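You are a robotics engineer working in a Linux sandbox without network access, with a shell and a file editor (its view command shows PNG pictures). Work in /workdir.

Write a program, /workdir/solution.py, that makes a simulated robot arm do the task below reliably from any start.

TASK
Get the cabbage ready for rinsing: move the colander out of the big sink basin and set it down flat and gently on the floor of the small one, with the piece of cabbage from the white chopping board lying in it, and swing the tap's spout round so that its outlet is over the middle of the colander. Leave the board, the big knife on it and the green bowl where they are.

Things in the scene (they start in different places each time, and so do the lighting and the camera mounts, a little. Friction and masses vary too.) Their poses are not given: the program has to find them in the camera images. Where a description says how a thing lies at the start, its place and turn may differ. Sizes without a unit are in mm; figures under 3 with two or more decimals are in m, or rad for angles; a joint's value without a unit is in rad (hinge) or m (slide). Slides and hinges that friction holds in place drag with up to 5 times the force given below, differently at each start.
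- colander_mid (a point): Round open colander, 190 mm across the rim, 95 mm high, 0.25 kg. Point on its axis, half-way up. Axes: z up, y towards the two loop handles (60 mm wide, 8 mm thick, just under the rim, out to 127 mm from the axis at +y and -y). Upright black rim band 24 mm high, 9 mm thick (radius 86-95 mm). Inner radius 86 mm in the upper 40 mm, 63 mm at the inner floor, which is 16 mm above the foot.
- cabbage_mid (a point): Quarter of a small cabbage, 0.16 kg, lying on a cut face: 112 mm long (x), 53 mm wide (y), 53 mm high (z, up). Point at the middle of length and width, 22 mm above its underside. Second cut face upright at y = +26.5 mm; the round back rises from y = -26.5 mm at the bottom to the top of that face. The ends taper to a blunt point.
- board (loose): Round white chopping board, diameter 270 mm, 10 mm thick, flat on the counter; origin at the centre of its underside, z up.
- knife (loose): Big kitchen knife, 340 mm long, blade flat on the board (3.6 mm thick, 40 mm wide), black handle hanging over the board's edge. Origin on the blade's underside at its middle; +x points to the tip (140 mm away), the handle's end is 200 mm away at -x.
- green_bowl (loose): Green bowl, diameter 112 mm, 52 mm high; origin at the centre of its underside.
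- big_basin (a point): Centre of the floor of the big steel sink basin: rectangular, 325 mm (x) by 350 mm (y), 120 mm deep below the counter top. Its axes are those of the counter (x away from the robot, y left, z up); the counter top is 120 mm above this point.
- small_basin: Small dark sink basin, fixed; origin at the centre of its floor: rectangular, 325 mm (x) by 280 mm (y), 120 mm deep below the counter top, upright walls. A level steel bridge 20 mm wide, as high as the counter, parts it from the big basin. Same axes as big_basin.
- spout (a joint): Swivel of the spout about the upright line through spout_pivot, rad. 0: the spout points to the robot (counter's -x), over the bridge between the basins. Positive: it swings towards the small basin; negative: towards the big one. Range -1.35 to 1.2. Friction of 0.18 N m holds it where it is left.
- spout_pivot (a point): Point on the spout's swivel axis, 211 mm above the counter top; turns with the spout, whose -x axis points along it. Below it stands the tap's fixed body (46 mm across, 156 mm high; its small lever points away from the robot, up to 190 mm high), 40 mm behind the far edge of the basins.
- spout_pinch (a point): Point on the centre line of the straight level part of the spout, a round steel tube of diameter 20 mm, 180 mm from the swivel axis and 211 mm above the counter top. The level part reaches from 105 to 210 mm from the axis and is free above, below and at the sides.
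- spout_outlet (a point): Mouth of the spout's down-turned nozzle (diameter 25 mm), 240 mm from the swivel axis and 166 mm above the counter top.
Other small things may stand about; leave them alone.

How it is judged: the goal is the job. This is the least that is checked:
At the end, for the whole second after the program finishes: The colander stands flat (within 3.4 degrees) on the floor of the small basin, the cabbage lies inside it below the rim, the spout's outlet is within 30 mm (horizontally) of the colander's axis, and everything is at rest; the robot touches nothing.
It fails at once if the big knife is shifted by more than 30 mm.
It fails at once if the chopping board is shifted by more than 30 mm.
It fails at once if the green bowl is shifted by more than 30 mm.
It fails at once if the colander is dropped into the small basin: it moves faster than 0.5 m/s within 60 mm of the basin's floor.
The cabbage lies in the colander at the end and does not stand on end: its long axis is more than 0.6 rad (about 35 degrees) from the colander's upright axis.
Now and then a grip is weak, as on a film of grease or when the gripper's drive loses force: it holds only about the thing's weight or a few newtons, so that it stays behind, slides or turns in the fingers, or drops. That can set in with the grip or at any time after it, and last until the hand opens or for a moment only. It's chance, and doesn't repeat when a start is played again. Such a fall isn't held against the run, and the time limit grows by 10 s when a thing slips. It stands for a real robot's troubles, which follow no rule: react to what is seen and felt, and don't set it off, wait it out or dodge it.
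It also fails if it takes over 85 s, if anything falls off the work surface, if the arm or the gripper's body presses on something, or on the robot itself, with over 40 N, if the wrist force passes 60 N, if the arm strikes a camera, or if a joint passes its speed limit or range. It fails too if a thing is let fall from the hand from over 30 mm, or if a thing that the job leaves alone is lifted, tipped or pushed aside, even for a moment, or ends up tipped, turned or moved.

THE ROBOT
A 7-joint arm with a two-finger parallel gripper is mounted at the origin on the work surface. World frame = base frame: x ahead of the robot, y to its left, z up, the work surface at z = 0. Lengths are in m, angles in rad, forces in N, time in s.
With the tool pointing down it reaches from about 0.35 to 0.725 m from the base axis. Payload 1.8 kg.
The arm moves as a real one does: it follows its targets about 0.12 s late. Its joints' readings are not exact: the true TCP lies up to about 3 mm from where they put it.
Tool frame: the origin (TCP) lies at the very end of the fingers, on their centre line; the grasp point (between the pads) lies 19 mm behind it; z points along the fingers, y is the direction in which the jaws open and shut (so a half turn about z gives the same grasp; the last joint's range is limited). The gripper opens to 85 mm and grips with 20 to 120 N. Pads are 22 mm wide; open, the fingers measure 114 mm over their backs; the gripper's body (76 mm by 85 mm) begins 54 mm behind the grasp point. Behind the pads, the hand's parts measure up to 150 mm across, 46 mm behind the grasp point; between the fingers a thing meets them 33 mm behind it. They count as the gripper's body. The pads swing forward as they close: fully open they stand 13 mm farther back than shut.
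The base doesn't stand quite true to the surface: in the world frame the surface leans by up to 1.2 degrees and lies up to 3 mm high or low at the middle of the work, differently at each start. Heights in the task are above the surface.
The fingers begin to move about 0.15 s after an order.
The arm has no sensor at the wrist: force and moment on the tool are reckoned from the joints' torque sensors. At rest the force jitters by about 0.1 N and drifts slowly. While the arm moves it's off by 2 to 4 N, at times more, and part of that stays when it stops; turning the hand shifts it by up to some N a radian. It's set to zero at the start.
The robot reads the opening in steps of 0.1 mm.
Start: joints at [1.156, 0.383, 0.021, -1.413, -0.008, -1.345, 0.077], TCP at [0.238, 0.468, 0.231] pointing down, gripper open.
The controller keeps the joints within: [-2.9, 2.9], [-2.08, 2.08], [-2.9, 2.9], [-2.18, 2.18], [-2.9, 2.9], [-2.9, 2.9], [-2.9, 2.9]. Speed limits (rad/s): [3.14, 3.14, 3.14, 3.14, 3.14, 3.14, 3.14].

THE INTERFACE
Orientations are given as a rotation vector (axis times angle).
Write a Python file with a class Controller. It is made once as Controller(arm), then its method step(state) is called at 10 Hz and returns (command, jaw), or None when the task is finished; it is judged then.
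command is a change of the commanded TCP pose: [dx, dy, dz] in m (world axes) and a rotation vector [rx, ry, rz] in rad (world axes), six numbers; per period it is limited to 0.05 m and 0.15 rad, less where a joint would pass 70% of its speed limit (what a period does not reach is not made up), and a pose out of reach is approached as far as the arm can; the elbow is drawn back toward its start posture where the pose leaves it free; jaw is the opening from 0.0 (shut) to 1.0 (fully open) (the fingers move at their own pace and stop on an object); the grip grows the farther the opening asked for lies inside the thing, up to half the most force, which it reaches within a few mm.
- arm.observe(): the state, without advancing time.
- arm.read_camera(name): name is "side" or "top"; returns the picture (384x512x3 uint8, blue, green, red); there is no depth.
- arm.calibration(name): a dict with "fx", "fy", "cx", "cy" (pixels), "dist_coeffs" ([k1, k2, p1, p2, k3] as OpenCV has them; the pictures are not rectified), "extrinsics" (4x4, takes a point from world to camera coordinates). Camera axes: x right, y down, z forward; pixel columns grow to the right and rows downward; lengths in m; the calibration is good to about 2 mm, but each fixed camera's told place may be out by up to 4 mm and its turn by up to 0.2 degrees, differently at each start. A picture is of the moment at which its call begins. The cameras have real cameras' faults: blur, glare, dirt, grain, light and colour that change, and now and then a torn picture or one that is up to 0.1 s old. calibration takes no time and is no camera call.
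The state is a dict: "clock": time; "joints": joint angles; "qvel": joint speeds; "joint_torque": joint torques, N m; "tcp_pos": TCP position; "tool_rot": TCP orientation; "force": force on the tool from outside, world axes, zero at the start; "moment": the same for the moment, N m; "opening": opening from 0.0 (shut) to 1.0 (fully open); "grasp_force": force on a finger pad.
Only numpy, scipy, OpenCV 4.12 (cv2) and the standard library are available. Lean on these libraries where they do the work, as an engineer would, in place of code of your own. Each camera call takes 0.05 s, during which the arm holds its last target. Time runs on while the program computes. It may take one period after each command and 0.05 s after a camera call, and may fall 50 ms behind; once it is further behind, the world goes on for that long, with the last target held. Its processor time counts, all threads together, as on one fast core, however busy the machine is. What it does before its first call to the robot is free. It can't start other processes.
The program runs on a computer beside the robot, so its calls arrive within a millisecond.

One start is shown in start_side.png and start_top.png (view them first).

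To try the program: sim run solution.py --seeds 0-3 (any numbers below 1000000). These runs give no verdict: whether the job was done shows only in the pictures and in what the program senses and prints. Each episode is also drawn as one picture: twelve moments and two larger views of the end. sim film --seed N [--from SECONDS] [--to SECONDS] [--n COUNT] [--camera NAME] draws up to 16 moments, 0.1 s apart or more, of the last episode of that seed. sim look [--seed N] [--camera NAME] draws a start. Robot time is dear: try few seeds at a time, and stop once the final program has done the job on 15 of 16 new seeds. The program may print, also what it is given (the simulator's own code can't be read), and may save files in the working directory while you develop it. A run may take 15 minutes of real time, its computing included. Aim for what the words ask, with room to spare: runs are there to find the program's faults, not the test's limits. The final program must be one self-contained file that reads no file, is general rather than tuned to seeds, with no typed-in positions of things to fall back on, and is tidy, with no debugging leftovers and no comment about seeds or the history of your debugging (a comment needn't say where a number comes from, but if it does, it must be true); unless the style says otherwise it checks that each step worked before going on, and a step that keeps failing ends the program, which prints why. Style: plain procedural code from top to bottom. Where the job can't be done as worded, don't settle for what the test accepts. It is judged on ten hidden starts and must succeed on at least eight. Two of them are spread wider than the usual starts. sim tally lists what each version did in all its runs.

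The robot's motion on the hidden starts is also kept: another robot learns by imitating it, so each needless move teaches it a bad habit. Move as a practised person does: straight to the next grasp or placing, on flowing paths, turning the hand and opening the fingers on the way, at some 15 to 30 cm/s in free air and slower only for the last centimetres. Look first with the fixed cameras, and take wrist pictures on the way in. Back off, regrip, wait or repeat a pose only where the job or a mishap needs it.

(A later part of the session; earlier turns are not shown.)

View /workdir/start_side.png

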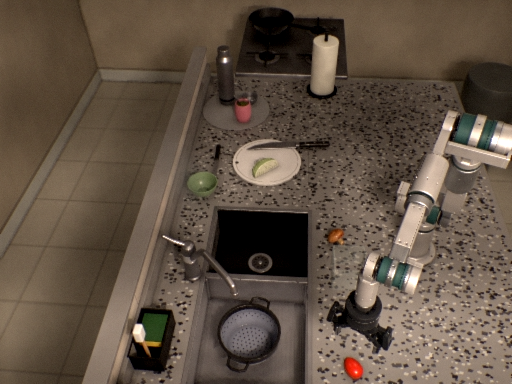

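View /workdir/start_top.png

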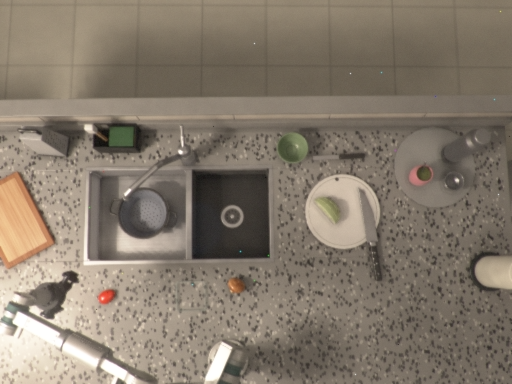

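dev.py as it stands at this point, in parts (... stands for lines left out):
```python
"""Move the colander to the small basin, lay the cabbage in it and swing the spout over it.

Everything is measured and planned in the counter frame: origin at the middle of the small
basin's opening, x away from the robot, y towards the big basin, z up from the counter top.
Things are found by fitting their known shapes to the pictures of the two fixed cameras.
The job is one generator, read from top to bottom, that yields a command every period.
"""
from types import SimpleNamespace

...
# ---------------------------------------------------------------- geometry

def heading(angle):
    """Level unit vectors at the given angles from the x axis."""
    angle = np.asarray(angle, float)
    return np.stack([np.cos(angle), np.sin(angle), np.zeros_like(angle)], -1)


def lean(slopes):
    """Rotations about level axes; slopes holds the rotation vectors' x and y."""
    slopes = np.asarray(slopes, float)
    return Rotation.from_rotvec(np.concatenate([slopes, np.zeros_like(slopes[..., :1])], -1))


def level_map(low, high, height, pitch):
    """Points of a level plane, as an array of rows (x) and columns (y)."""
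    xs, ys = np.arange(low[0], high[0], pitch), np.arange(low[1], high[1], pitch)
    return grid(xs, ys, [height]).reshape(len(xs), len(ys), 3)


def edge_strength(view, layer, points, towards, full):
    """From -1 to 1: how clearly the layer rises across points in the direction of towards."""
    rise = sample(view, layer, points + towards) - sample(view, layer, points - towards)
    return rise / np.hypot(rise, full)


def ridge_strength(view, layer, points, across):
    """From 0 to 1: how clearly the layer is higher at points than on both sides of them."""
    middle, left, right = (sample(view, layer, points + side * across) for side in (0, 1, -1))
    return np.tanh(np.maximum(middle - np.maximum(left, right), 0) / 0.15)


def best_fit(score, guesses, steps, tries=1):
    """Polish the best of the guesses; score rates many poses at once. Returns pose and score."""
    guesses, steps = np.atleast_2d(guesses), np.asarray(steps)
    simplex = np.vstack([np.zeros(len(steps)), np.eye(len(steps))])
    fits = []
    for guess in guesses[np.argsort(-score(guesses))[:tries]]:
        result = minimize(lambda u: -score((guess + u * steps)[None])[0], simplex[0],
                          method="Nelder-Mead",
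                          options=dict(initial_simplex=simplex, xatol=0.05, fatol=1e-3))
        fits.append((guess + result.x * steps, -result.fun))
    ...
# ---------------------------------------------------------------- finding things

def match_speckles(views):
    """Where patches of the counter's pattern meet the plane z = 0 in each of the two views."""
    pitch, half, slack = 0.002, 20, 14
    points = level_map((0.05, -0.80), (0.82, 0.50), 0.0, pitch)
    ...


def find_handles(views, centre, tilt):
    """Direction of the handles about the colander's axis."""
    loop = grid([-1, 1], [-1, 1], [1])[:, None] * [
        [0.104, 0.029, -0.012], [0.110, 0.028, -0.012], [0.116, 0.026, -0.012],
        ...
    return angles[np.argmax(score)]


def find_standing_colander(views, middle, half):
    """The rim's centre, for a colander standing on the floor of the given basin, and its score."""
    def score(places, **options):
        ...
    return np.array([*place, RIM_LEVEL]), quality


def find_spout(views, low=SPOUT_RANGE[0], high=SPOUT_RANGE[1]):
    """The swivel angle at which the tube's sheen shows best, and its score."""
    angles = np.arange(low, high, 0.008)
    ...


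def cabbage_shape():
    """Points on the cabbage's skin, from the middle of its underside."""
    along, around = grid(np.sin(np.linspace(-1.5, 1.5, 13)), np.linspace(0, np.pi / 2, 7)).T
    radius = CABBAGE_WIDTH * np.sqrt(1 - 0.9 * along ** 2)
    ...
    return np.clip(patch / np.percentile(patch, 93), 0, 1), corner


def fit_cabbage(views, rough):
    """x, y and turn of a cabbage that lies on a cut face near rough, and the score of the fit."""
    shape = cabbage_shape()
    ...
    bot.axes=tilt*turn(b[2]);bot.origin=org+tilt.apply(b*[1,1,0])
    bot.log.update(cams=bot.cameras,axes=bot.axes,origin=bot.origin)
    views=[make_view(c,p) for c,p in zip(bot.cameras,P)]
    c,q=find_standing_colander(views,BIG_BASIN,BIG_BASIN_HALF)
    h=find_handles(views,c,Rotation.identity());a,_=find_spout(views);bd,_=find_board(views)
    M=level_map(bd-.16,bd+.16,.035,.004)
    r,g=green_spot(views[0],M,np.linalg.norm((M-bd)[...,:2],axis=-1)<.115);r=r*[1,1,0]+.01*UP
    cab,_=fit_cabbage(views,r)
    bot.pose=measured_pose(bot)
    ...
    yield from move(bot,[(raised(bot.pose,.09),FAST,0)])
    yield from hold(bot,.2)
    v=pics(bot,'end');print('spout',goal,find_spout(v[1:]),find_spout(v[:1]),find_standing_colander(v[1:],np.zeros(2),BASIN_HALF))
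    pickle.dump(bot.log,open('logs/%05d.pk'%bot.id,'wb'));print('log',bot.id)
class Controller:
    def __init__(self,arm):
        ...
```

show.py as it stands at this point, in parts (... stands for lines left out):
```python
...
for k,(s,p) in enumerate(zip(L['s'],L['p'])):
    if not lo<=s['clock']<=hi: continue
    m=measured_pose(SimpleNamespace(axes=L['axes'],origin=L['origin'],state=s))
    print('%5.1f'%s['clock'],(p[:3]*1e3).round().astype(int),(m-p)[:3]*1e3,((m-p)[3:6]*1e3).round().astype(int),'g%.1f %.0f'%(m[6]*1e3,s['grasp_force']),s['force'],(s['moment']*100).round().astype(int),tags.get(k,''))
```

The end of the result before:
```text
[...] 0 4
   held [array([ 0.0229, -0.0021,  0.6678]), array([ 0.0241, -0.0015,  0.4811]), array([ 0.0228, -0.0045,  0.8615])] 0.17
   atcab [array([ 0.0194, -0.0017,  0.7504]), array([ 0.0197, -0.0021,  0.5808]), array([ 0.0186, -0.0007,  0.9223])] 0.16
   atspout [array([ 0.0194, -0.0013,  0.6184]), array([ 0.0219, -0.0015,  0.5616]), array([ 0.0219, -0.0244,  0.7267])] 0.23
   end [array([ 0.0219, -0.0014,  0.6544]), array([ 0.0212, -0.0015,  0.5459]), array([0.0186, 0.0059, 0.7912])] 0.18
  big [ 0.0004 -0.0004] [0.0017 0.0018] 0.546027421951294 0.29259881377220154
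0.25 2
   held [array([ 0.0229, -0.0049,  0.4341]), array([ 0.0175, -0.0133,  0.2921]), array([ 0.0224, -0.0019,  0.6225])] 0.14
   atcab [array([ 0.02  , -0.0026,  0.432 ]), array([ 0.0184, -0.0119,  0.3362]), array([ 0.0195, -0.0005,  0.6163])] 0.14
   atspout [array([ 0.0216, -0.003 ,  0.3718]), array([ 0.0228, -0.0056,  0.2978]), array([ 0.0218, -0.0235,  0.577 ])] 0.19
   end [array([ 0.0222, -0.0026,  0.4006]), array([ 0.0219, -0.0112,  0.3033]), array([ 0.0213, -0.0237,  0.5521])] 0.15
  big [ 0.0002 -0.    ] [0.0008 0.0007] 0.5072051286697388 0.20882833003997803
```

```bash
cd /workdir; cat > solution.py <<'E'
"""Move the colander to the small basin, lay the cabbage in it and swing the spout over it.

Everything is measured and planned in the counter frame: origin at the middle of the small
basin's opening, x away from the robot, y towards the big basin, z up from the counter top.
Things are found by fitting their known shapes to the pictures of the two fixed cameras.
The job is a generator that yields one command per period; see job() at the bottom.
"""
from collections import Counter, deque
from types import SimpleNamespace

import cv2
import numpy as np
from scipy.ndimage import gaussian_filter1d
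from scipy.optimize import least_squares, minimize
from scipy.spatial.distance import cdist
from scipy.spatial.transform import Rotation

cv2.setNumThreads(1)

# Sink and tap (m, rad; counter frame)
SMALL_BASIN = SimpleNamespace(middle=np.array([0.0, 0.0]), half=np.array([0.1625, 0.140]))
BIG_BASIN = SimpleNamespace(middle=np.array([0.0, 0.335]), half=np.array([0.1625, 0.175]))
BASIN_DEPTH = 0.120
PIVOT = np.array([0.2025, 0.150, 0.0])
SPOUT_HEIGHT, SPOUT_RADIUS = 0.211, 0.010
SPOUT_RANGE = (-1.35, 1.2)
OUTLET_REACH, OUTLET_HEIGHT = 0.240, 0.166

# Loose things (m)
RIM_INNER, RIM_OUTER, RIM_BAND = 0.086, 0.095, 0.024
COLANDER_HEIGHT, COLANDER_FLOOR = 0.095, 0.016
RIM_LEVEL = COLANDER_HEIGHT - BASIN_DEPTH
BOARD_RADIUS, BOARD_HEIGHT = 0.135, 0.010
CABBAGE_LENGTH, CABBAGE_WIDTH = 0.112, 0.053

# Robot (s, m, rad; world frame)
PERIOD = 0.1
CAMERAS = ("top", "side")
START_TCP = np.array([0.238, 0.468, 0.231])     # the commanded TCP at the start
POINT_DOWN = Rotation.from_rotvec([np.pi, 0.0, 0.0])
FULL_OPENING = 0.085
SHOULDER_HEIGHT, HAND_LENGTH = 0.214, 0.309
WRIST_REACH = 0.770                             # from the shoulder, with the elbow still bent
WRIST_TURN = 2.55                               # of the hand, either way from the arm's bearing

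# How the job is done (m, rad, s)
FAST, CARRY, SWING, NEAR, LAND, TOUCH = 0.28, 0.23, 0.19, 0.10, 0.035, 0.013    # speeds
TURN_RATE = 1.1
RIM_GRIP_DEPTH = 0.030
FORK_REACH = 0.185          # where the fingers take the spout, from its axis
FORK_GAP = 0.026            # loose, so that the tube can slide between the pads
CLEARANCE = 0.012
TRIES = 4

UP = np.array([0.0, 0.0, 1.0])


class GiveUp(Exception):
    """The job can't go on; the message says why."""


# ---------------------------------------------------------------- geometry

def heading(angle):
    """Level unit vectors at the given angles from the x axis."""
    angle = np.asarray(angle, float)
    return np.stack([np.cos(angle), np.sin(angle), np.zeros_like(angle)], -1)


def turn(angle):
    return Rotation.from_rotvec(np.multiply.outer(angle, UP))


def lean(slopes):
    """Rotations about level axes; slopes holds the rotation vectors' x and y."""
    slopes = np.asarray(slopes, float)
    return Rotation.from_rotvec(np.concatenate([slopes, np.zeros_like(slopes[..., :1])], -1))


def wrap(angle, period=2 * np.pi):
    return (angle + period / 2) % period - period / 2


def grid(*axes):
    return np.stack(np.meshgrid(*axes, indexing="ij"), -1).reshape(-1, len(axes))


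def level_distance(a, b):
    return np.linalg.norm(a[..., :2] - b[..., :2], axis=-1)


def room_in(basin, points):
    """How far inside the basin's walls the points lie; negative outside."""
    return np.min(basin.half - np.abs(points[..., :2] - basin.middle), axis=-1)


def spout_point(angle, reach, height=SPOUT_HEIGHT):
    return PIVOT - np.asarray(reach)[..., None] * heading(angle) + np.multiply.outer(height, UP)


def rinsing_place():
    """The rim's centre nearest the small basin's centre line that the outlet can swing over."""
    return np.array([PIVOT[0] - np.sqrt(OUTLET_REACH ** 2 - PIVOT[1] ** 2), 0.0, RIM_LEVEL])


# ---------------------------------------------------------------- cameras

def make_camera(calibration):
    extrinsics = np.asarray(calibration["extrinsics"], float)
    axes = extrinsics[:3, :3]
    return SimpleNamespace(
        axes=axes, place=-axes.T @ extrinsics[:3, 3], lens=np.asarray(calibration["dist_coeffs"]),
        focal=np.array([calibration["fx"], calibration["fy"]]),
        centre=np.array([calibration["cx"], calibration["cy"]]))


def reframed(camera, rotation, origin):
    """The camera (or view) as seen from a frame that has the given turn and origin."""
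    return SimpleNamespace(**{**vars(camera), "axes": camera.axes @ rotation.as_matrix(),
                              "place": rotation.inv().apply(camera.place - origin)})


def make_view(camera, pictures):
    """A camera with what it sees: log brightness, yellow-green tint, and light blue enamel."""
    picture = pictures[0] if len(pictures) == 1 else np.median(pictures, axis=0)
    blue, green, red = cv2.split(np.log(cv2.GaussianBlur(np.float32(picture), (0, 0), 0.6) + 12))
    light, tint = (blue + 2 * green + red) / 4, green - 0.7 * blue - 0.3 * red
    enamel = light - 4 * np.minimum(tint, np.median(tint[::8, ::8]) + 0.03)
    return SimpleNamespace(**{**vars(camera), "light": light, "tint": tint, "enamel": enamel})


def look(bot, count=1):
    """Views from both cameras; the median of three pictures gets rid of a torn one."""
    return [make_view(camera, [bot.arm.read_camera(name) for _ in range(count)])
            for camera, name in zip(bot.cameras, CAMERAS)]


def project(camera, points):
    """Pixels of points; these lenses have radial distortion only."""
    local = (points - camera.place).reshape(-1, 3) @ camera.axes.T
    x, y = local[:, 0] / local[:, 2], local[:, 1] / local[:, 2]
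    square = x * x + y * y
    stretch = 1 + square * (camera.lens[0] + square * camera.lens[1])
    pixels = np.stack([x * stretch, y * stretch], -1) * camera.focal + camera.centre
    return pixels.reshape(points.shape[:-1] + (2,))


def sample(view, layer, points):
    pixels = project(view, points).astype(np.float32)
    values = cv2.remap(layer, pixels.reshape(len(points), -1, 2), None, cv2.INTER_LINEAR,
                       borderMode=cv2.BORDER_REPLICATE)
    return values.reshape(points.shape[:-1])


def level_map(low, high, height, pitch):
    """Points of a level plane, as an array of rows (x) and columns (y)."""
    xs, ys = np.arange(low[0], high[0], pitch), np.arange(low[1], high[1], pitch)
    return grid(xs, ys, [height]).reshape(len(xs), len(ys), 3)


def edge_strength(view, layer, points, towards, full):
    """From -1 to 1: how clearly the layer rises across points in the direction of towards."""
    rise = sample(view, layer, points + towards) - sample(view, layer, points - towards)
    return rise / np.hypot(rise, full)


def ridge_strength(view, layer, points, across):
    """From 0 to 1: how clearly the layer is higher at points than on both sides of them."""
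    middle, left, right = (sample(view, layer, points + side * across) for side in (0, 1, -1))
    return np.tanh(np.maximum(middle - np.maximum(left, right), 0) / 0.15)


def best_fit(score, guesses, steps, tries=1):
    """Polish the best of the guesses; score rates many poses at once. Returns pose and score."""
    guesses, steps = np.atleast_2d(guesses), np.asarray(steps)
    simplex = np.vstack([np.zeros(len(steps)), np.eye(len(steps))])
    fits = []
    for guess in guesses[np.argsort(-score(guesses))[:tries]]:
        result = minimize(lambda u: -score((guess + u * steps)[None])[0], simplex[0],
                          method="Nelder-Mead",
                          options=dict(initial_simplex=simplex, xatol=0.1, fatol=2e-3))
        fits.append((guess + result.x * steps, -result.fun))
    return max(fits, key=lambda fit: fit[1])


# ---------------------------------------------------------------- finding the counter

def match_speckles(views):
    """Where patches of the counter's pattern meet the plane z = 0 in each of the two views."""
    pitch, half, slack = 0.002, 20, 14
    points = level_map((0.05, -0.80), (0.82, 0.50), 0.0, pitch)
    maps = [sample(view, view.light, points) for view in views]
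    maps = [cv2.GaussianBlur(m, (0, 0), 1) - cv2.GaussianBlur(m, (0, 0), 4) for m in maps]
    maps = [np.clip(m, -0.15, 0.15) for m in maps]
    edge = half + slack
    pairs = []
    for i, j in grid(*[np.arange(edge, n - edge, 28) for n in points.shape[:2]]):
        match = cv2.matchTemplate(maps[1][i - edge:i + edge, j - edge:j + edge],
                                  maps[0][i - half:i + half, j - half:j + half],
                                  cv2.TM_CCOEFF_NORMED)
        _, peak, _, (v, u) = cv2.minMaxLoc(match)
        if peak < 0.6 or min(u, v) < 3 or max(u, v) > 2 * slack - 3:
            continue
        if max(match[u - 3, v], match[u + 3, v], match[u, v - 3], match[u, v + 3]) > 0.7 * peak:
            continue
        before, _, after = np.array([match[u - 1:u + 2, v], match[u, v - 1:v + 2]]).T
        shift = np.array([u, v]) - slack + (after - before) / (2 * (2 * peak - before - after))
        pairs.append([points[i, j], points[i, j] + [*(shift * pitch), 0]])
    return np.array(pairs)


def find_surface(views):
    """The counter's plane (lean, origin), and the views corrected so that they agree on it."""
    pairs = match_speckles(views)
    if len(pairs) < 15:
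        raise GiveUp("the two cameras don't show enough of the counter")
    middle = pairs[:, 0].mean(0)
    # Likely sizes of the unknowns: the plane's lean and height, each camera's turn and place.
    spread = np.array([0.010, 0.010, 0.0017] + 2 * ([0.0012] * 3 + [0.002] * 3))
    middle = np.array([0.5, 0.0, 0.0])

    def unpack(unknowns):
        values = unknowns * spread
        return lean(values[:2]), middle + values[2] * UP, values[3:].reshape(2, 2, 3)

    def misfit(unknowns):
        tilt, origin, errors = unpack(unknowns)
        normal, hits = tilt.apply(UP), []
        for view, points, (twist, shift) in zip(views, pairs.swapaxes(0, 1), errors):
            rays = Rotation.from_rotvec(twist).apply(points - view.place)
            eye = view.place + shift
            hits.append(eye + rays * ((origin - eye) @ normal / (rays @ normal))[:, None])
        apart = (hits[0] - hits[1])[:, :2].ravel() / 0.001
        return np.concatenate([apart / (1 + apart ** 2) ** 0.35, unknowns])

    tilt, origin, errors = unpack(least_squares(misfit, np.zeros(len(spread)), ftol=1e-4).x)
    corrected = [SimpleNamespace(**{**vars(view), "place": view.place + shift,
                                    "axes": view.axes @ Rotation.from_rotvec(-twist).as_matrix()})
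                 for view, (twist, shift) in zip(views, errors)]
    return tilt, origin, corrected


def find_small_basin(views):
    """Middle and turn of the dark rectangle in the plane z = 0."""
    pitch, border = 0.005, 5
    points = level_map((-0.35, -0.55), (0.35, 0.55), 0.0, pitch)
    light = sum(sample(view, view.light, points) for view in views)
    rows, columns = np.round(2 * SMALL_BASIN.half / pitch).astype(int)
    template = np.pad(np.zeros((rows, columns), np.float32), border, constant_values=1)
    _, _, _, (j, i) = cv2.minMaxLoc(cv2.matchTemplate(light, template, cv2.TM_CCOEFF_NORMED))
    rough = points[i + border + rows // 2, j + border + columns // 2]

    along = np.linspace(-0.9, 0.9, 20)
    square = np.vstack([grid([-1, 1], along, [0]), grid(along, [-1, 1], [0])])
    outline, outwards = square * [*SMALL_BASIN.half, 0], 0.003 * np.trunc(square)

    def score(poses):
        axes = turn(poses[:, 2]).as_matrix().swapaxes(1, 2)
        edge = outline @ axes + (poses * [1, 1, 0])[:, None]
        return np.mean([edge_strength(view, view.light, edge, outwards @ axes, 0.8).mean(1)
                        for view in views], 0)

    near = np.linspace(-0.012, 0.012, 5)
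    guesses = grid(rough[0] + near, rough[1] + near, np.arange(-0.2, 0.21, 0.025))
    pose, quality = best_fit(score, guesses, [0.003, 0.003, 0.01])
    if quality < 0.25:
        raise GiveUp("the small basin is not to be seen")
    return pose * [1, 1, 0], turn(pose[2])


def find_spout(views, low=SPOUT_RANGE[0], high=SPOUT_RANGE[1]):
    """The swivel angle at which the sheen along the tube shows best; None if it doesn't show."""
    angles = np.arange(low, high, 0.008)
    reach = np.linspace(0.108, 0.228, 21)
    line = spout_point(angles[:, None], reach, SPOUT_HEIGHT - 0.4 * np.maximum(reach - 0.210, 0))
    score = 1
    for view in views:
        across = np.cross(heading(angles)[:, None], line - view.place)
        across *= 0.008 / np.linalg.norm(across, axis=-1, keepdims=True)
        score = score * (ridge_strength(view, view.light, line, across).mean(1) + 0.02)
    return angles[np.argmax(score)] if score.max() > 0.3 ** len(views) else None


def find_board(views):
    """Centre of the white disc's top."""
    pitch = 0.005
    points = level_map((-0.50, -0.85), (0.35, -0.09), BOARD_HEIGHT, pitch)
    light = sum(sample(view, view.light, points) for view in views)
    radius = round(BOARD_RADIUS / pitch)
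    half = radius + 4
    template = cv2.circle(np.zeros((2 * half + 1,) * 2, np.float32), (half, half), radius, 1, -1)
    _, quality, _, (j, i) = cv2.minMaxLoc(cv2.matchTemplate(light, template, cv2.TM_CCOEFF_NORMED))
    if quality < 0.35:
        raise GiveUp("the chopping board is not to be seen")
    return points[i + half, j + half]


# ---------------------------------------------------------------- finding the colander

def rim_score(views, poses, span=0.003, count=48):
    """How well the enamel's border with the black band fits poses: the rim's centre and lean."""
    axes = lean(poses[:, 3:]).as_matrix().swapaxes(1, 2)
    outwards = heading(np.arange(count) * 2 * np.pi / count) @ axes
    centre, axis = poses[:, None, :3], axes[:, None, 2]
    total = 0
    for view in views:
        # The near side shows the band's rounded top, the far side its lower edge.
        near = np.sum(outwards * (view.place - centre), -1, keepdims=True) > 0
        border = centre + (RIM_INNER - 0.001) * outwards - np.where(near, 0.003, 0.019) * axis
        total += edge_strength(view, view.enamel, border, -span * outwards, 0.25).mean(1)
    return total / len(views)


def find_handles(views, centre, slopes):
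    """Direction of the handles about the colander's axis."""
    quarter = np.array([[0.104, 0.029], [0.110, 0.028], [0.116, 0.026], [0.123, 0.013], [0.123, 0.005]])
    loops = (grid([-1, 1], [-1, 1])[:, None] * quarter).reshape(-1, 2)
    loops = np.column_stack([loops, np.full(len(loops), -RIM_BAND / 2)])
    across = np.where(np.abs(loops[:, 1:2]) > 0.02, [0, 0.007, 0], [0.007, 0, 0])
    angles = np.arange(0, np.pi, 0.02)
    axes = (lean(slopes) * turn(angles)).as_matrix().swapaxes(1, 2)
    score = sum(ridge_strength(view, -view.light, centre + loops @ axes, across @ axes).mean(1)
                for view in views)
    return angles[np.argmax(score)]


def make_colander(centre, slopes, handles):
    return SimpleNamespace(centre=centre, slopes=np.asarray(slopes), handles=handles)


def find_standing_colander(views, basin):
    """The colander, if it stands flat on the floor of the basin; else None."""
    def score(places, **options):
        poses = np.column_stack([places, np.tile([RIM_LEVEL, 0, 0], (len(places), 1))])
        return rim_score(views, poses, **options)

    places = basin.middle + grid(*[np.arange(-r, r + 0.004, 0.005) for r in basin.half - RIM_OUTER])
    rough = places[np.argsort(-score(places, span=0.005, count=24))[:20]]
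    place, quality = best_fit(score, rough, [0.003, 0.003])
    if quality < 0.4:
        return None
    centre = np.array([*place, RIM_LEVEL])
    return make_colander(centre, (0.0, 0.0), find_handles(views, centre, (0.0, 0.0)))


def find_fallen_colander(views):
    return find_standing_colander(views, BIG_BASIN) or find_standing_colander(views, SMALL_BASIN)


def ready_for_rinsing(colander):
    """Whether the colander stands flat in the small basin, where the outlet can get over it."""
    return (not colander.slopes.any() and room_in(SMALL_BASIN, colander.centre) > 0
            and abs(level_distance(colander.centre, PIVOT) - OUTLET_REACH) < 0.015)


# ---------------------------------------------------------------- finding the cabbage

def cabbage_skin():
    """Points on the cabbage's skin, from the middle of its underside."""
    along, around = grid(np.sin(np.linspace(-1.5, 1.5, 13)), np.linspace(0, np.pi / 2, 7)).T
    radius = CABBAGE_WIDTH * np.sqrt(1 - 0.9 * along ** 2)
    back = np.column_stack([along * CABBAGE_LENGTH / 2, CABBAGE_WIDTH / 2 - radius * np.cos(around),
                            radius * np.sin(around)])
    return np.vstack([back, grid([-CABBAGE_LENGTH / 2, CABBAGE_LENGTH / 2], [CABBAGE_WIDTH / 2], [0])])


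def green_spots(view, points):
    """How strongly a cabbage-sized yellow-green spot stands out at each point of a 4 mm map."""
    tint = sample(view, view.tint, points)
    return cv2.GaussianBlur(tint, (0, 0), 4) - cv2.GaussianBlur(tint, (0, 0), 12)


def fit_cabbage(views, rough):
    """The cabbage that lies on a cut face with its underside near rough, and how well it fits."""
    skin, size = cabbage_skin(), 53
    patches = []
    for view in views:
        middle = np.round(project(view, rough + CABBAGE_WIDTH / 2 * UP))
        patch = cv2.getRectSubPix(view.tint, (size, size), tuple(middle))
        patch -= np.median(patch)
        patches.append((np.clip(patch / (np.percentile(patch, 93) + 1e-3), 0, 1), middle - size // 2))

    def overlap(view, patch, corner, points):
        # The outline is drawn four times as fine as the picture, in sixteenths of a pixel.
        hull = cv2.convexHull(np.int32((project(view, points) - corner + 0.5) * 64 - 8))
        mask = cv2.fillConvexPoly(np.zeros((4 * size,) * 2, np.uint8), hull, 255, shift=4)
        mask = cv2.resize(mask, patch.shape, interpolation=cv2.INTER_AREA)
        return cv2.matchTemplate(patch, np.float32(mask), cv2.TM_CCOEFF_NORMED)[0, 0] * mask.any()

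    def score(poses):
        placed = skin @ turn(poses[:, 2]).as_matrix().swapaxes(1, 2)
        placed += (poses * [1, 1, 0] + rough[2] * UP)[:, None]
        return np.array([np.average([overlap(view, *patch, points) for view, patch in zip(views, patches)],
                                    weights=[2, 1][:len(views)]) for points in placed])

    steps = [0.004, 0.004, 0.2]
    first = best_fit(score, grid(rough[:1], rough[1:2], np.arange(12) * np.pi / 6), steps)
    pose, quality = max(first, best_fit(score, first[0] + [0, 0, np.pi], steps), key=lambda fit: fit[1])
    return SimpleNamespace(base=np.array([*pose[:2], rough[2]]), yaw=pose[2], quality=quality)


def find_cabbage_on(views, middle, radius):
    """The cabbage, if it lies on the level disc of the given middle and radius; else None."""
    points = level_map(middle - 0.16, middle + 0.16, middle[2] + CABBAGE_WIDTH / 2, 0.004)
    spots = np.where(level_distance(points, middle) < radius, green_spots(views[0], points), 0)
    if spots.max() < 0.04:
        return None
    cabbage = fit_cabbage(views, points.reshape(-1, 3)[np.argmax(spots)] - CABBAGE_WIDTH / 2 * UP)
    return cabbage if cabbage.quality > 0.65 else None


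def colander_floor(colander):
    return colander.centre - (COLANDER_HEIGHT - COLANDER_FLOOR) * UP


def find_cabbage_in(views, colander):
    """The cabbage, if the top camera shows it lying in the standing colander; else None."""
    return find_cabbage_on(views[:1], colander_floor(colander), 0.05)


def find_fallen_cabbage(views, scene):
    return find_cabbage_in(views, scene.colander) or find_cabbage_on(views, scene.board, BOARD_RADIUS)


# ---------------------------------------------------------------- planning
# A hand pose is [x, y, z, yaw, lean x, lean y, gap between the pads]. The jaws open across the yaw.
# A leg of a path is (hand pose, speed, how far before the pose the corner is cut).

def hand(place, yaw, gap, slopes=(0.0, 0.0)):
    return np.array([*place, yaw, *slopes, gap])


def raised(pose, height):
    return np.array([*(pose[:3] + height * UP), *pose[3:]])


def backed_off(pose, distance):
    return np.array([*(pose[:3] + distance * lean(pose[4:6]).apply(UP)), *pose[3:]])


def with_gap(pose, gap):
    return np.array([*pose[:6], gap])


def tool_turn(poses):
    return lean(poses[..., 4:6]) * turn(poses[..., 3]) * POINT_DOWN


def bearing(bot, place):
    """Direction of a place from the robot's base."""
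    return np.arctan2(*(place[:2] - bot.base[:2])[::-1])


def wrist_allows(bot, place, yaw):
    return abs(bearing(bot, place) - yaw) < WRIST_TURN


def nearest_yaw(bot, place, yaw, wanted):
    """Of the yaws that give the same grasp, the one nearest to wanted that the wrist allows."""
    options = wanted + wrap(yaw - wanted, np.pi) + np.array([0, -np.pi, np.pi])
    return min(options, key=lambda option: (not wrist_allows(bot, place, option), abs(option - wanted)))


def reaching_lean(bot, place):
    """The least outward lean of the hand with which the arm reaches the place."""
    angles = np.arange(0, 0.6, 0.002)
    stretch = np.hypot(level_distance(place, bot.base) - HAND_LENGTH * np.sin(angles),
                       place[2] + HAND_LENGTH * np.cos(angles) - SHOULDER_HEIGHT)
    if stretch.min() > WRIST_REACH:
        raise GiveUp(f"the place {np.round(place, 2)} is out of the arm's reach")
    return angles[np.argmax(stretch <= WRIST_REACH)] * heading(bearing(bot, place) - np.pi / 2)[:2]


def upright_hand(bot, place, yaw, gap):
    return hand(place, yaw, gap, reaching_lean(bot, place))


def trajectory(start, legs):
    """One hand pose per period along the legs, with smooth changes of speed."""
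    poses, speeds = [start], []
    for k, (corner, speed, cut) in enumerate(legs):
        if cut == 0:
            poses.append(corner)
            speeds.append(speed)
            continue
        following, next_speed, next_cut = legs[k + 1]
        enter, leave = (corner + (end - corner) * min(most, cut / (np.linalg.norm((end - corner)[:3]) + 1e-9))
                        for end, most in ((poses[-1], 1), (following, 0.5 if next_cut else 1)))
        for u in np.linspace(0, 1, 9):
            poses.append((1 - u) ** 2 * enter + 2 * u * (1 - u) * corner + u ** 2 * leave)
            speeds.append(speed + u * (next_speed - speed))
    steps = np.diff(poses, axis=0)
    spans = np.maximum(np.linalg.norm(steps[:, :3], axis=1) / speeds,
                       np.linalg.norm(steps[:, 3:6], axis=1) / TURN_RATE)
    times = np.concatenate([[0], np.cumsum(spans + 1e-6)])
    fine = np.arange(-0.16, times[-1] + 0.24, PERIOD / 5)
    path = np.column_stack([np.interp(fine, times, column) for column in np.transpose(poses)])
    path = gaussian_filter1d(path, 5, axis=0, mode="nearest", truncate=2)[5::5]
    path[-1] = legs[-1][0]
    return path


def clearance(poses, spout):
    """Least distance, over the poses, of the hand and wrist from the counter and the tap."""
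    # Balls (sideways from the centre line, sideways per gap, behind the TCP, radius).
    balls = np.array([(side * y, side * share, z, radius) for side in (-1, 1) for y, share, z, radius in (
        (0.007, 0.5, 0.014, 0.012), (0.022, 0.3, 0.050, 0.018), (0.043, 0.15, 0.085, 0.020))]
        + [(0, 0, z, 0.043) for z in (0.115, 0.140, 0.165)]
        + [(0, 0, z, 0.032) for z in (0.205, 0.235, 0.265)] + [(0, 0, HAND_LENGTH, 0.060)])
    axes = tool_turn(poses).as_matrix()[:, None]
    sideways = balls[:, 0] + balls[:, 1] * poses[:, 6:]
    centres = poses[:, None, :3] + sideways[..., None] * axes[..., 1] - balls[:, 2:3] * axes[..., 2]

    inside = np.maximum(np.maximum(room_in(SMALL_BASIN, centres), room_in(BIG_BASIN, centres)), 0)
    counter = np.minimum(np.hypot(inside, np.maximum(centres[..., 2], 0)), centres[..., 2] + BASIN_DEPTH)

    reach = np.linspace(0, OUTLET_REACH, 25)
    tube = spout_point(spout, reach, np.interp(reach, [0, 0.105, 0.210, 0.235, OUTLET_REACH],
                                               [0.10, SPOUT_HEIGHT, SPOUT_HEIGHT, 0.195, 0.175]))
    body = PIVOT + np.outer(np.linspace(0, 0.17, 9), UP)
    flat = centres.reshape(-1, 3)
    tap = np.minimum(cdist(flat, tube).min(1) - 0.0125, cdist(flat, body).min(1) - 0.023)
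    return np.min(np.minimum(counter, tap.reshape(counter.shape)) - balls[:, 3])


def legs_to(bot, goal, spout, height):
    """Legs from where the hand is to the goal: out, across at the height or above the spout, in."""
    start = bot.pose
    above = backed_off(goal, max(height - goal[2], 0.06))
    if not goal[4:6].any():
        above = upright_hand(bot, above[:3], goal[3], goal[6])
    last = [(above, FAST, 0.07), (backed_off(goal, 0.035), FAST, 0), (goal, NEAR, 0)]
    first = [(backed_off(start, height - start[2]), FAST, 0.08)] if start[2] < height - 0.02 else []
    path = trajectory(start, first + last)
    if clearance(path[path[:, 2] > 0.08], spout) > CLEARANCE:
        return first + last
    high = [upright_hand(bot, np.array([*pose[:2], SPOUT_HEIGHT + 0.07]), pose[3], pose[6])
            for pose in (start, above)]
    return [(pose, FAST, 0.04) for pose in high] + last


def landing_legs(goal):
    """The last centimetres of setting a thing down, which end a little below the goal."""
    return [(raised(goal, 0.050), CARRY, 0), (raised(goal, 0.020), NEAR, 0),
            (raised(goal, 0.003), LAND, 0), (raised(goal, -0.012), TOUCH, 0)]


def plan_colander(bot, colander, spout):
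    """Grasp on the rim, carrying legs, set-down pose, and the clearance that they leave."""
    target = rinsing_place()
    tilt = np.linalg.norm(colander.slopes)
    # With its handles on a diagonal, the colander has room on all sides in the small basin.
    askew = wrap(colander.handles - np.pi / 2, np.pi)
    twists = [0.0] if abs(askew) > 0.65 else [side * 0.65 - askew for side in (-1, 1)]

    def holding(centre, slopes, around, yaw, gap):
        offset = (RIM_INNER + RIM_OUTER) / 2 * heading(around) - RIM_GRIP_DEPTH * UP
        return hand(centre + lean(slopes).apply(offset), yaw, gap, slopes)

    options = []
    for around, twist, side in grid(np.pi + np.arange(-15, 15) * np.pi / 15, twists, [-3, -1]):
        yaw = around + side * np.pi / 2
        grasp = holding(colander.centre, colander.slopes, around, yaw, 0.050)
        goal = holding(target, (0, 0), around + twist, yaw + twist, 0.0)
        if (abs(wrap(around - colander.handles, np.pi)) > 0.8
                and wrist_allows(bot, grasp, grasp[3]) and wrist_allows(bot, goal, goal[3])):
            effort = abs(around - np.pi) + abs(twist) + 0.3 * abs(yaw - bot.pose[3])
            options.append((effort, around, grasp, goal))

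    plans = []
    for _, around, grasp, goal in sorted(options, key=lambda option: option[0]):
        gripped = with_gap(grasp, 0.0)
        if tilt == 0 and room_in(SMALL_BASIN, colander.centre) > 0:
            legs = [(raised(gripped, 0.05), NEAR, 0.02), (raised(goal, 0.05), NEAR, 0.02)]
            legs += landing_legs(goal)[1:]
        else:
            rim = np.array([min(colander.centre[0], 0.01), colander.centre[1], COLANDER_HEIGHT + 0.033])
            legs = [(raised(gripped, 0.05 + 0.1 * tilt), CARRY, 0.02),
                    (holding(rim, (0, 0), around, grasp[3], 0.0), CARRY, 0.04),
                    (raised(goal, rim[2] - RIM_LEVEL), CARRY, 0.04)] + landing_legs(goal)
        poses = np.vstack([grasp, backed_off(grasp, 0.04), backed_off(grasp, 0.08),
                           trajectory(gripped, legs)])
        plans.append(SimpleNamespace(grasp=grasp, legs=legs, goal=goal, room=clearance(poses, spout)))
        if plans[-1].room > CLEARANCE:
            break
    return max(plans, key=lambda plan: plan.room)


def fork_pose(bot, angle, yaw_offset, gap):
    """The hand pose with the spout's tube between the pads."""
    tube = spout_point(angle, FORK_REACH)
    return backed_off(hand(tube, angle + yaw_offset, gap, reaching_lean(bot, tube + 0.06 * UP)), -0.021)


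# ---------------------------------------------------------------- moving and feeling

def gap_now(bot):
    return bot.state["opening"] * FULL_OPENING


def tcp_now(bot):
    return bot.axes.inv().apply(bot.state["tcp_pos"] - bot.origin)


def command(bot, pose):
    """Spend one period going to the hand pose."""
    shift = bot.axes.apply(pose[:3] - bot.pose[:3])
    twist = bot.axes.apply((tool_turn(pose) * tool_turn(bot.pose).inv()).as_rotvec())
    bot.pose = pose
    bot.forces.append(bot.state["force"])
    bot.state = yield [*shift, *twist], float(np.clip(pose[6] / FULL_OPENING, 0, 1))


def hold(bot, periods):
    for _ in range(periods):
        yield from command(bot, bot.pose)


def new_force(bot):
    """The change of the force on the tool over the last few periods, which drift doesn't spoil."""
    return bot.state["force"] - np.median(bot.forces, axis=0)


def knocked(bot):
    return np.linalg.norm(new_force(bot)) > 15


def give_way(bot):
    """Stop pushing against whatever has been met."""
    tcp = tcp_now(bot)
    ahead = bot.pose[:3] - tcp
    back = 0.003 * ahead / (np.linalg.norm(ahead) + 1e-6)
    yield from command(bot, np.array([*(tcp - back), *bot.pose[3:]]))
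    yield from hold(bot, 3)


def move(bot, legs):
    """Follow the legs in one flowing motion; False if it ended early at a knock."""
    for pose in trajectory(bot.pose, legs):
        yield from command(bot, pose)
        if knocked(bot):
            print("The hand has met something unexpected.")
            yield from give_way(bot)
            return False
    return True


def set_gap(bot, gap):
    """Open or close the fingers, and wait until they are there or press on something."""
    closing = gap < gap_now(bot)
    for _ in range(10):
        yield from command(bot, with_gap(bot.pose, gap))
        if abs(gap_now(bot) - gap) < 0.003 or (closing and bot.state["grasp_force"] > 30):
            break


def holding_something(bot):
    return gap_now(bot) > bot.pose[6] + 0.003


def carry(bot, legs, goal):
    """Carry the held thing until it touches down at the goal; False if it slips or is blocked."""
    gap = gap_now(bot)
    for pose in trajectory(bot.pose, legs):
        yield from command(bot, pose)
        landing = level_distance(pose, goal) < 0.003 and pose[2] < goal[2] + 0.020
        if landing and new_force(bot)[2] > (4 if pose[2] < goal[2] + 0.004 else 8):
            bot.touched = pose
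            yield from command(bot, np.array([*pose[:2], tcp_now(bot)[2], *pose[3:]]))
            return True
        if knocked(bot):
            print("The carried thing has met something.")
            yield from give_way(bot)
            return False
        if abs(gap_now(bot) - gap) > 0.002 or bot.state["grasp_force"] < 20:
            print("The grip has given way.")
            yield from hold(bot, 3)
            return False
    return False


def feel_down(bot, goal):
    """Bring a thing that sits loosely in the hand over the goal, and lower it until it touches."""
    above = np.array([*goal[:2], max(bot.pose[2], goal[2]), *goal[3:6], bot.pose[6]])
    for pose in trajectory(bot.pose, [(above, NEAR, 0), (with_gap(goal, bot.pose[6]), 0.04, 0)]):
        yield from command(bot, pose)
        if np.linalg.norm(new_force(bot)) > 7:
            yield from give_way(bot)
            return
        if not holding_something(bot):
            return


def find_again(bot, scene, finder, last_place, name):
    """After a mishap: lift the hand clear and look, from aside if the arm hides the thing."""
    if bot.pose[2] < 0.12:
        yield from move(bot, [(backed_off(bot.pose, 0.13 - bot.pose[2]), CARRY, 0)])
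    else:
        yield from hold(bot, 4)
    found = finder(look(bot, 3), True)
    if found is None:
        direction = bearing(bot, last_place) - 0.6
        aside = np.array([*(bot.base + 0.45 * heading(direction))[:2], 0.17])
        yaw = np.clip(bot.pose[3], direction - 2, direction + 2)
        yield from move(bot, [(hand(aside, yaw, bot.pose[6]), FAST, 0)])
        found = finder(look(bot, 3), False)
    if found is None:
        raise GiveUp(f"the {name} is not to be seen where it could be picked up")
    return found


# ---------------------------------------------------------------- the job

def survey(bot):
    """Set up the counter frame from the first pictures, and find everything in it."""
    bot.cameras = [make_camera(bot.arm.calibration(name)) for name in CAMERAS]
    tilt, origin, views = find_surface(look(bot, 3))
    views = [reframed(view, tilt, origin) for view in views]
    middle, twist = find_small_basin(views)
    views = bot.cameras = [reframed(view, twist, middle) for view in views]
    bot.axes, bot.origin = tilt * twist, origin + tilt.apply(middle)
    bot.base = bot.axes.inv().apply(-bot.origin)

    fingers = (bot.axes.inv() * Rotation.from_rotvec(bot.state["tool_rot"])).apply([1, 0, 0])
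    bot.pose = hand(bot.axes.inv().apply(START_TCP - bot.origin), np.arctan2(fingers[1], fingers[0]),
                    FULL_OPENING, -twist.inv().apply(tilt.as_rotvec())[:2])

    board = find_board(views)
    scene = SimpleNamespace(
        board=board, colander=find_standing_colander(views, BIG_BASIN), spout=find_spout(views),
        cabbage=find_cabbage_on(views, board, BOARD_RADIUS - 0.02))
    for name in ("colander", "spout", "cabbage"):
        if getattr(scene, name) is None:
            raise GiveUp(f"the {name} is not to be seen")
    return scene


def refind_colander(bot, scene):
    scene.colander = yield from find_again(bot, scene, lambda views, first: find_fallen_colander(views),
                                           bot.pose[:3], "colander")


def refind_cabbage(bot, scene):
    scene.cabbage = yield from find_again(bot, scene, lambda views, first: find_fallen_cabbage(views, scene),
                                          bot.pose[:3], "cabbage")


def see_colander_ready(bot, scene):
    """Check the colander in the small basin. Returns the views, or None if it isn't ready."""
    for count in (1, 3):
        views = look(bot, count)
        seen = find_standing_colander(views, SMALL_BASIN)
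        if seen is not None and ready_for_rinsing(seen):
            scene.colander = seen
            return views
    print("The colander doesn't stand as it should.")
    return None


def move_colander(bot, scene):
    plan = plan_colander(bot, scene.colander, scene.spout)
    aside = SPOUT_RANGE[0] + 0.12
    if plan.room < CLEARANCE < plan_colander(bot, scene.colander, aside).room:
        yield from take_spout(bot, scene, aside)
        yield from swing_spout(bot, scene, aside)
        plan = plan_colander(bot, scene.colander, scene.spout)
    if plan.room < 0:
        raise GiveUp("there is no room for the hand at the colander's rim")

    down = False
    if (yield from move(bot, legs_to(bot, plan.grasp, scene.spout, 0.10))):
        yield from set_gap(bot, 0.0)
        down = holding_something(bot) and (yield from carry(bot, plan.legs, plan.goal))
        if not down and holding_something(bot):
            nearer = min(plan.grasp, plan.goal, key=lambda pose: level_distance(pose, bot.pose))
            yield from feel_down(bot, nearer)
    yield from set_gap(bot, 0.036)
    if down:
        scene.colander = make_colander(rinsing_place(), (0.0, 0.0), None)
    else:
        yield from refind_colander(bot, scene)


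def move_cabbage(bot, scene):
    cabbage = scene.cabbage
    yaw = nearest_yaw(bot, cabbage.base, cabbage.yaw, (bot.pose[3] + scene.spout) / 2)
    grasp = upright_hand(bot, cabbage.base + 0.001 * UP, yaw, 0.080)
    if not (yield from move(bot, legs_to(bot, grasp, scene.spout, 0.12))):
        yield from refind_cabbage(bot, scene)
        return

    # The arm is now clear of the basin: check the colander while the fingers close.
    expected = scene.colander.centre
    yield from command(bot, with_gap(grasp, 0.036))
    if not see_colander_ready(bot, scene):
        yield from set_gap(bot, grasp[6])
        yield from refind_colander(bot, scene)
        return
    yield from set_gap(bot, 0.036)

    # Where the hand put the colander and where it is seen are both a few mm out: take the middle.
    floor = colander_floor(scene.colander)
    if level_distance(floor, expected) < 0.010:
        floor[:2] = (floor[:2] + expected[:2]) / 2
    gripped, gap = bot.pose, gap_now(bot)
    goal = hand(floor + 0.001 * UP, (yaw + scene.spout) / 2, gripped[6])
    height = BOARD_HEIGHT + 0.055
    legs = [(raised(gripped, height - gripped[2]), CARRY, 0.035),
            (raised(goal, height - goal[2]), CARRY, 0.05)] + landing_legs(goal)
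    down = holding_something(bot) and (yield from carry(bot, legs, goal))
    if not down and holding_something(bot):
        yield from feel_down(bot, grasp if level_distance(bot.pose, grasp) < 0.05 else goal)
    yield from set_gap(bot, min(gap + 0.016, FULL_OPENING))
    if down:
        scene.cabbage = SimpleNamespace(base=floor, yaw=goal[3])
    else:
        yield from refind_cabbage(bot, scene)


def take_spout(bot, scene, angle):
    """Come down on the spout from above, turned so that the wrist can follow it to the angle."""
    midway = (scene.spout + angle) / 2
    offset = nearest_yaw(bot, spout_point(midway, FORK_REACH), midway, 0.0) - midway
    start, fork = bot.pose, fork_pose(bot, scene.spout, offset, 0.060)
    above = backed_off(fork, 0.085)
    halfway = np.array([*(start[:2] + above[:2]) / 2, above[2] + 0.005, *(start[3:] + above[3:]) / 2])
    legs = [(raised(start, 0.10 - start[2]), FAST, 0.09)] if start[2] < 0.08 else []
    legs += [(halfway, FAST, 0.10), (above, FAST, 0.04), (fork, 1.3 * NEAR, 0)]
    if not (yield from move(bot, legs)):
        raise GiveUp("the way to the spout is blocked")
    yield from command(bot, with_gap(fork, FORK_GAP))


def leave_spout(bot):
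    yield from set_gap(bot, 0.050)
    yield from move(bot, [(backed_off(bot.pose, 0.075), FAST, 0)])


def swing_spout(bot, scene, angle):
    """Swing the spout, which is between the fingers, to the angle; let go and see where it is."""
    offset = bot.pose[3] - scene.spout
    slack = np.sign(angle - scene.spout) * (FORK_GAP / 2 - SPOUT_RADIUS) / FORK_REACH
    arc = np.linspace(scene.spout, angle + slack, 20)[1:]
    yield from move(bot, [(fork_pose(bot, a, offset, FORK_GAP), SWING, 0) for a in arc])
    yield from leave_spout(bot)
    for count in (1, 3):
        views = look(bot, count)
        seen = find_spout(views[1:], angle - 0.2, angle + 0.2)      # the arm hides it from above
        if seen is not None and abs(seen - angle) < 0.05:
            break
    else:
        seen = find_spout(views) or seen
    if seen is None:
        raise GiveUp("the spout is not to be seen")
    scene.spout = seen


def move_spout(bot, scene):
    yield from take_spout(bot, scene, rinsing_angle(scene))

    # The arm is now clear of the basin: check colander and cabbage while the fingers close.
    views = see_colander_ready(bot, scene)
    if not views:
        yield from leave_spout(bot)
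        yield from refind_colander(bot, scene)
    elif not (find_cabbage_in(views, scene.colander) or find_cabbage_in(look(bot, 3), scene.colander)):
        print("The cabbage doesn't lie in the colander.")
        yield from leave_spout(bot)
        yield from refind_cabbage(bot, scene)
    else:
        yield from swing_spout(bot, scene, rinsing_angle(scene))


def rinsing_angle(scene):
    return np.arctan2(*(PIVOT - scene.colander.centre)[1::-1])


def job(bot):
    """Do whichever step is still open, in order, until none is."""
    scene = bot.scene = survey(bot)
    tries = Counter()
    while True:
        if not ready_for_rinsing(scene.colander):
            step = move_colander
        elif level_distance(scene.cabbage.base, scene.colander.centre) > 0.06:
            step = move_cabbage
        elif level_distance(spout_point(scene.spout, OUTLET_REACH), scene.colander.centre) > 0.020:
            step = move_spout
        else:
            print("Done: the cabbage lies in the colander, under the outlet.")
            return
        tries[step] += 1
        if tries[step] > TRIES:
            raise GiveUp(f"{step.__name__} has failed {TRIES} times")
        yield from step(bot, scene)


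class Controller:
    def __init__(self, arm):
        self.bot = SimpleNamespace(arm=arm, forces=deque(maxlen=5))
        self.job = None

    def step(self, state):
        try:
            if self.job is None:
                self.bot.state = state
                self.job = job(self.bot)
                return next(self.job)
            return self.job.send(state)
        except StopIteration:
            return None
        except GiveUp as reason:
            print(f"Stopping: {reason}.")
            return None
E
cat > devtail.py <<'E'

import pickle, sys
_C=Controller
class _Arm:
    def __init__(s,a,L): s.a=a;s.L=L
    def calibration(s,n): return s.a.calibration(n)
    def observe(s): return s.a.observe()
    def read_camera(s,n):
        im=s.a.read_camera(n); s.L['pics'].append((len(s.L['s']),n,im)); return im
_print=print
def print(*a): _print('%.1f'%_now[0],*a)
_now=[0]
np.set_printoptions(precision=3,suppress=True,linewidth=200)
def _trace(name,fmt=lambda r:r):
    f=globals()[name]
    def g(*a,**k):
        r=f(*a,**k); print(name,fmt(r)); return r
    globals()[name]=g
_d=lambda r:None if r is None else ' '.join(f'{k}={np.round(v,3)}' for k,v in vars(r).items() if k!='legs')
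for n in('find_standing_colander','fit_cabbage','find_fallen_colander'): _trace(n,_d)
_trace('plan_colander',lambda r:(r.grasp[3].round(2),r.goal[3].round(2),r.room.round(3)))
_trace('find_spout',lambda r:r and round(r,3))
_carry=carry
def carry(bot,legs,goal):
    g=gap_now(bot); bot.ncarry=getattr(bot,'ncarry',0)+1; bot.t0=_now[0]
    r=yield from _carry(bot,legs,goal)
    print('carry',r,'gap %.1f -> %.1f'%(g*1e3,gap_now(bot)*1e3),'dz %.1f'%((tcp_now(bot)[2]-goal[2])*1e3))
    return r
class Controller(_C):
    def __init__(s,arm):
        s.L=dict(s=[],p=[],tags=[],pics=[]); _C.__init__(s,_Arm(arm,s.L)); s.id=None
    def step(s,state):
        _now[0]=state['clock']
        if s.id is None: s.id=int(abs(state['joints'].sum())*1e7)%100000
        else: s.L['s'].append(state); s.L['p'].append(s.bot.pose)
        r=None
        try: r=_C.step(s,state)
        finally:
            if r is None:
                b=s.bot
                s.L.update(cams=b.cameras,axes=b.axes,origin=b.origin,scene=getattr(b,'scene',None))
                pickle.dump(s.L,open('logs/%05d.pk'%s.id,'wb'));print('log',s.id)
        return FAULT(s,state,r) if r is not None else r
def FAULT(s,state,r): return r
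E
cat > show.py <<'E'
import sys,pickle
from solution import *
np.set_printoptions(precision=1,suppress=True,linewidth=220,floatmode='fixed')
L=pickle.load(open('logs/%05d.pk'%int(sys.argv[1]),'rb'))
lo,hi=(float(sys.argv[2]),float(sys.argv[3])) if len(sys.argv)>2 else (0,99)
for k,(s,p) in enumerate(zip(L['s'],L['p'])):
    if not lo<=s['clock']<=hi: continue
    m=L['axes'].inv().apply(s['tcp_pos']-L['origin'])
    e=(L['axes'].inv()*Rotation.from_rotvec(s['tool_rot'])*tool_turn(p).inv()).as_rotvec()
    print('%5.1f'%s['clock'],(p[:3]*1e3).round().astype(int),(m-p[:3])*1e3,(e*1e3).round().astype(int),'g%.1f %.0f'%(s['opening']*85,s['grasp_force']),s['force'])
E
cat solution.py devtail.py > dev.py; sim run dev.py --seeds 0-3
```

```text
seed 0: ran (21.87 s, 0.17 s of it while the program computed)
  peaks (forces smoothed over 0.04 s; joint_speed as a share of its limit): {'wrist_N': 14.47, 'joint_speed': 0.58}
  printed:
    0.0 find_standing_colander centre=[ 0.044  0.364 -0.025] slopes=[0. 0.] handles=1.82
    0.0 find_spout -0.894
    0.0 fit_cabbage base=[-0.069 -0.35   0.01 ] yaw=4.312 quality=0.979
    0.0 plan_colander (np.float64(1.57), np.float64(1.97), np.float64(0.038))
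    7.4 carry True gap 8.5 -> 8.3 dz 0.5
    10.4 find_standing_colander centre=[ 0.018 -0.007 -0.025] slopes=[0. 0.] handles=1.58
    14.2 carry True gap 50.2 -> 50.0 dz 1.8
    17.5 find_standing_colander centre=[ 0.014 -0.012 -0.025] slopes=[0. 0.] handles=2.02
    17.5 fit_cabbage base=[ 0.017 -0.004 -0.104] yaw=3.306 quality=0.949
    20.5 find_spout 0.709
    20.5 Done: the cabbage lies in the colander, under the outlet.
    20.5 log 47673
seed 1: stopped at 3.01 s: joint 7 passed its speed limit (3.01 s, 0.14 s of it while the program computed)
  peaks (forces smoothed over 0.04 s; joint_speed as a share of its limit): {'wrist_N': 1.35, 'joint_speed': 1.27}
  printed:
    0.0 find_standing_colander centre=[ 0.012  0.327 -0.025] slopes=[0. 0.] handles=1.46
    0.0 find_spout -0.942
    0.0 fit_cabbage base=[-0.099 -0.417  0.01 ] yaw=0.729 quality=0.928
    0.0 plan_colander (np.float64(1.57), np.float64(1.03), np.float64(0.025))
seed 2: ran (21.98 s, 0.18 s of it while the program computed)
  peaks (forces smoothed over 0.04 s; joint_speed as a share of its limit): {'wrist_N': 11.47, 'joint_speed': 0.61}
  printed:
    0.0 find_standing_colander centre=[ 0.032  0.348 -0.025] slopes=[0. 0.] handles=1.08
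    0.0 find_spout -1.046
    0.0 fit_cabbage base=[-0.011 -0.326  0.01 ] yaw=0.125 quality=0.964
    0.0 plan_colander (np.float64(1.57), np.float64(1.41), np.float64(0.029))
    7.1 carry True gap 6.5 -> 6.5 dz -0.3
    10.2 find_standing_colander centre=[ 0.023 -0.003 -0.025] slopes=[0. 0.] handles=1.6
    14.0 carry True gap 49.9 -> 49.9 dz -0.2
    17.4 find_standing_colander centre=[ 0.022 -0.005 -0.025] slopes=[0. 0.] handles=1.88
    17.4 fit_cabbage base=[ 0.022  0.004 -0.104] yaw=5.856 quality=0.84
    20.6 find_spout 0.734
    20.6 Done: the cabbage lies in the colander, under the outlet.
    20.6 log 47941
seed 3: stopped at 3.22 s: joint 7 passed its speed limit (3.22 s, 0.35 s of it while the program computed)
  peaks (forces smoothed over 0.04 s; joint_speed as a share of its limit): {'wrist_N': 3.25, 'joint_speed': 1.44}
  printed:
    0.0 find_standing_colander centre=[ 0.005  0.325 -0.025] slopes=[0. 0.] handles=1.22
    0.0 find_spout -0.99
    0.0 fit_cabbage base=[-0.086 -0.324  0.01 ] yaw=5.64 quality=0.931
    0.0 plan_colander (np.float64(1.57), np.float64(1.27), np.float64(0.02))
seed 0 drawn, picture: /workdir/pics/film_27_0.png
seed 1 drawn, picture: /workdir/pics/film_27_1.png
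seed 2 drawn, picture: /workdir/pics/film_27_2.png
seed 3 drawn, picture: /workdir/pics/film_27_3.png
4 run
```

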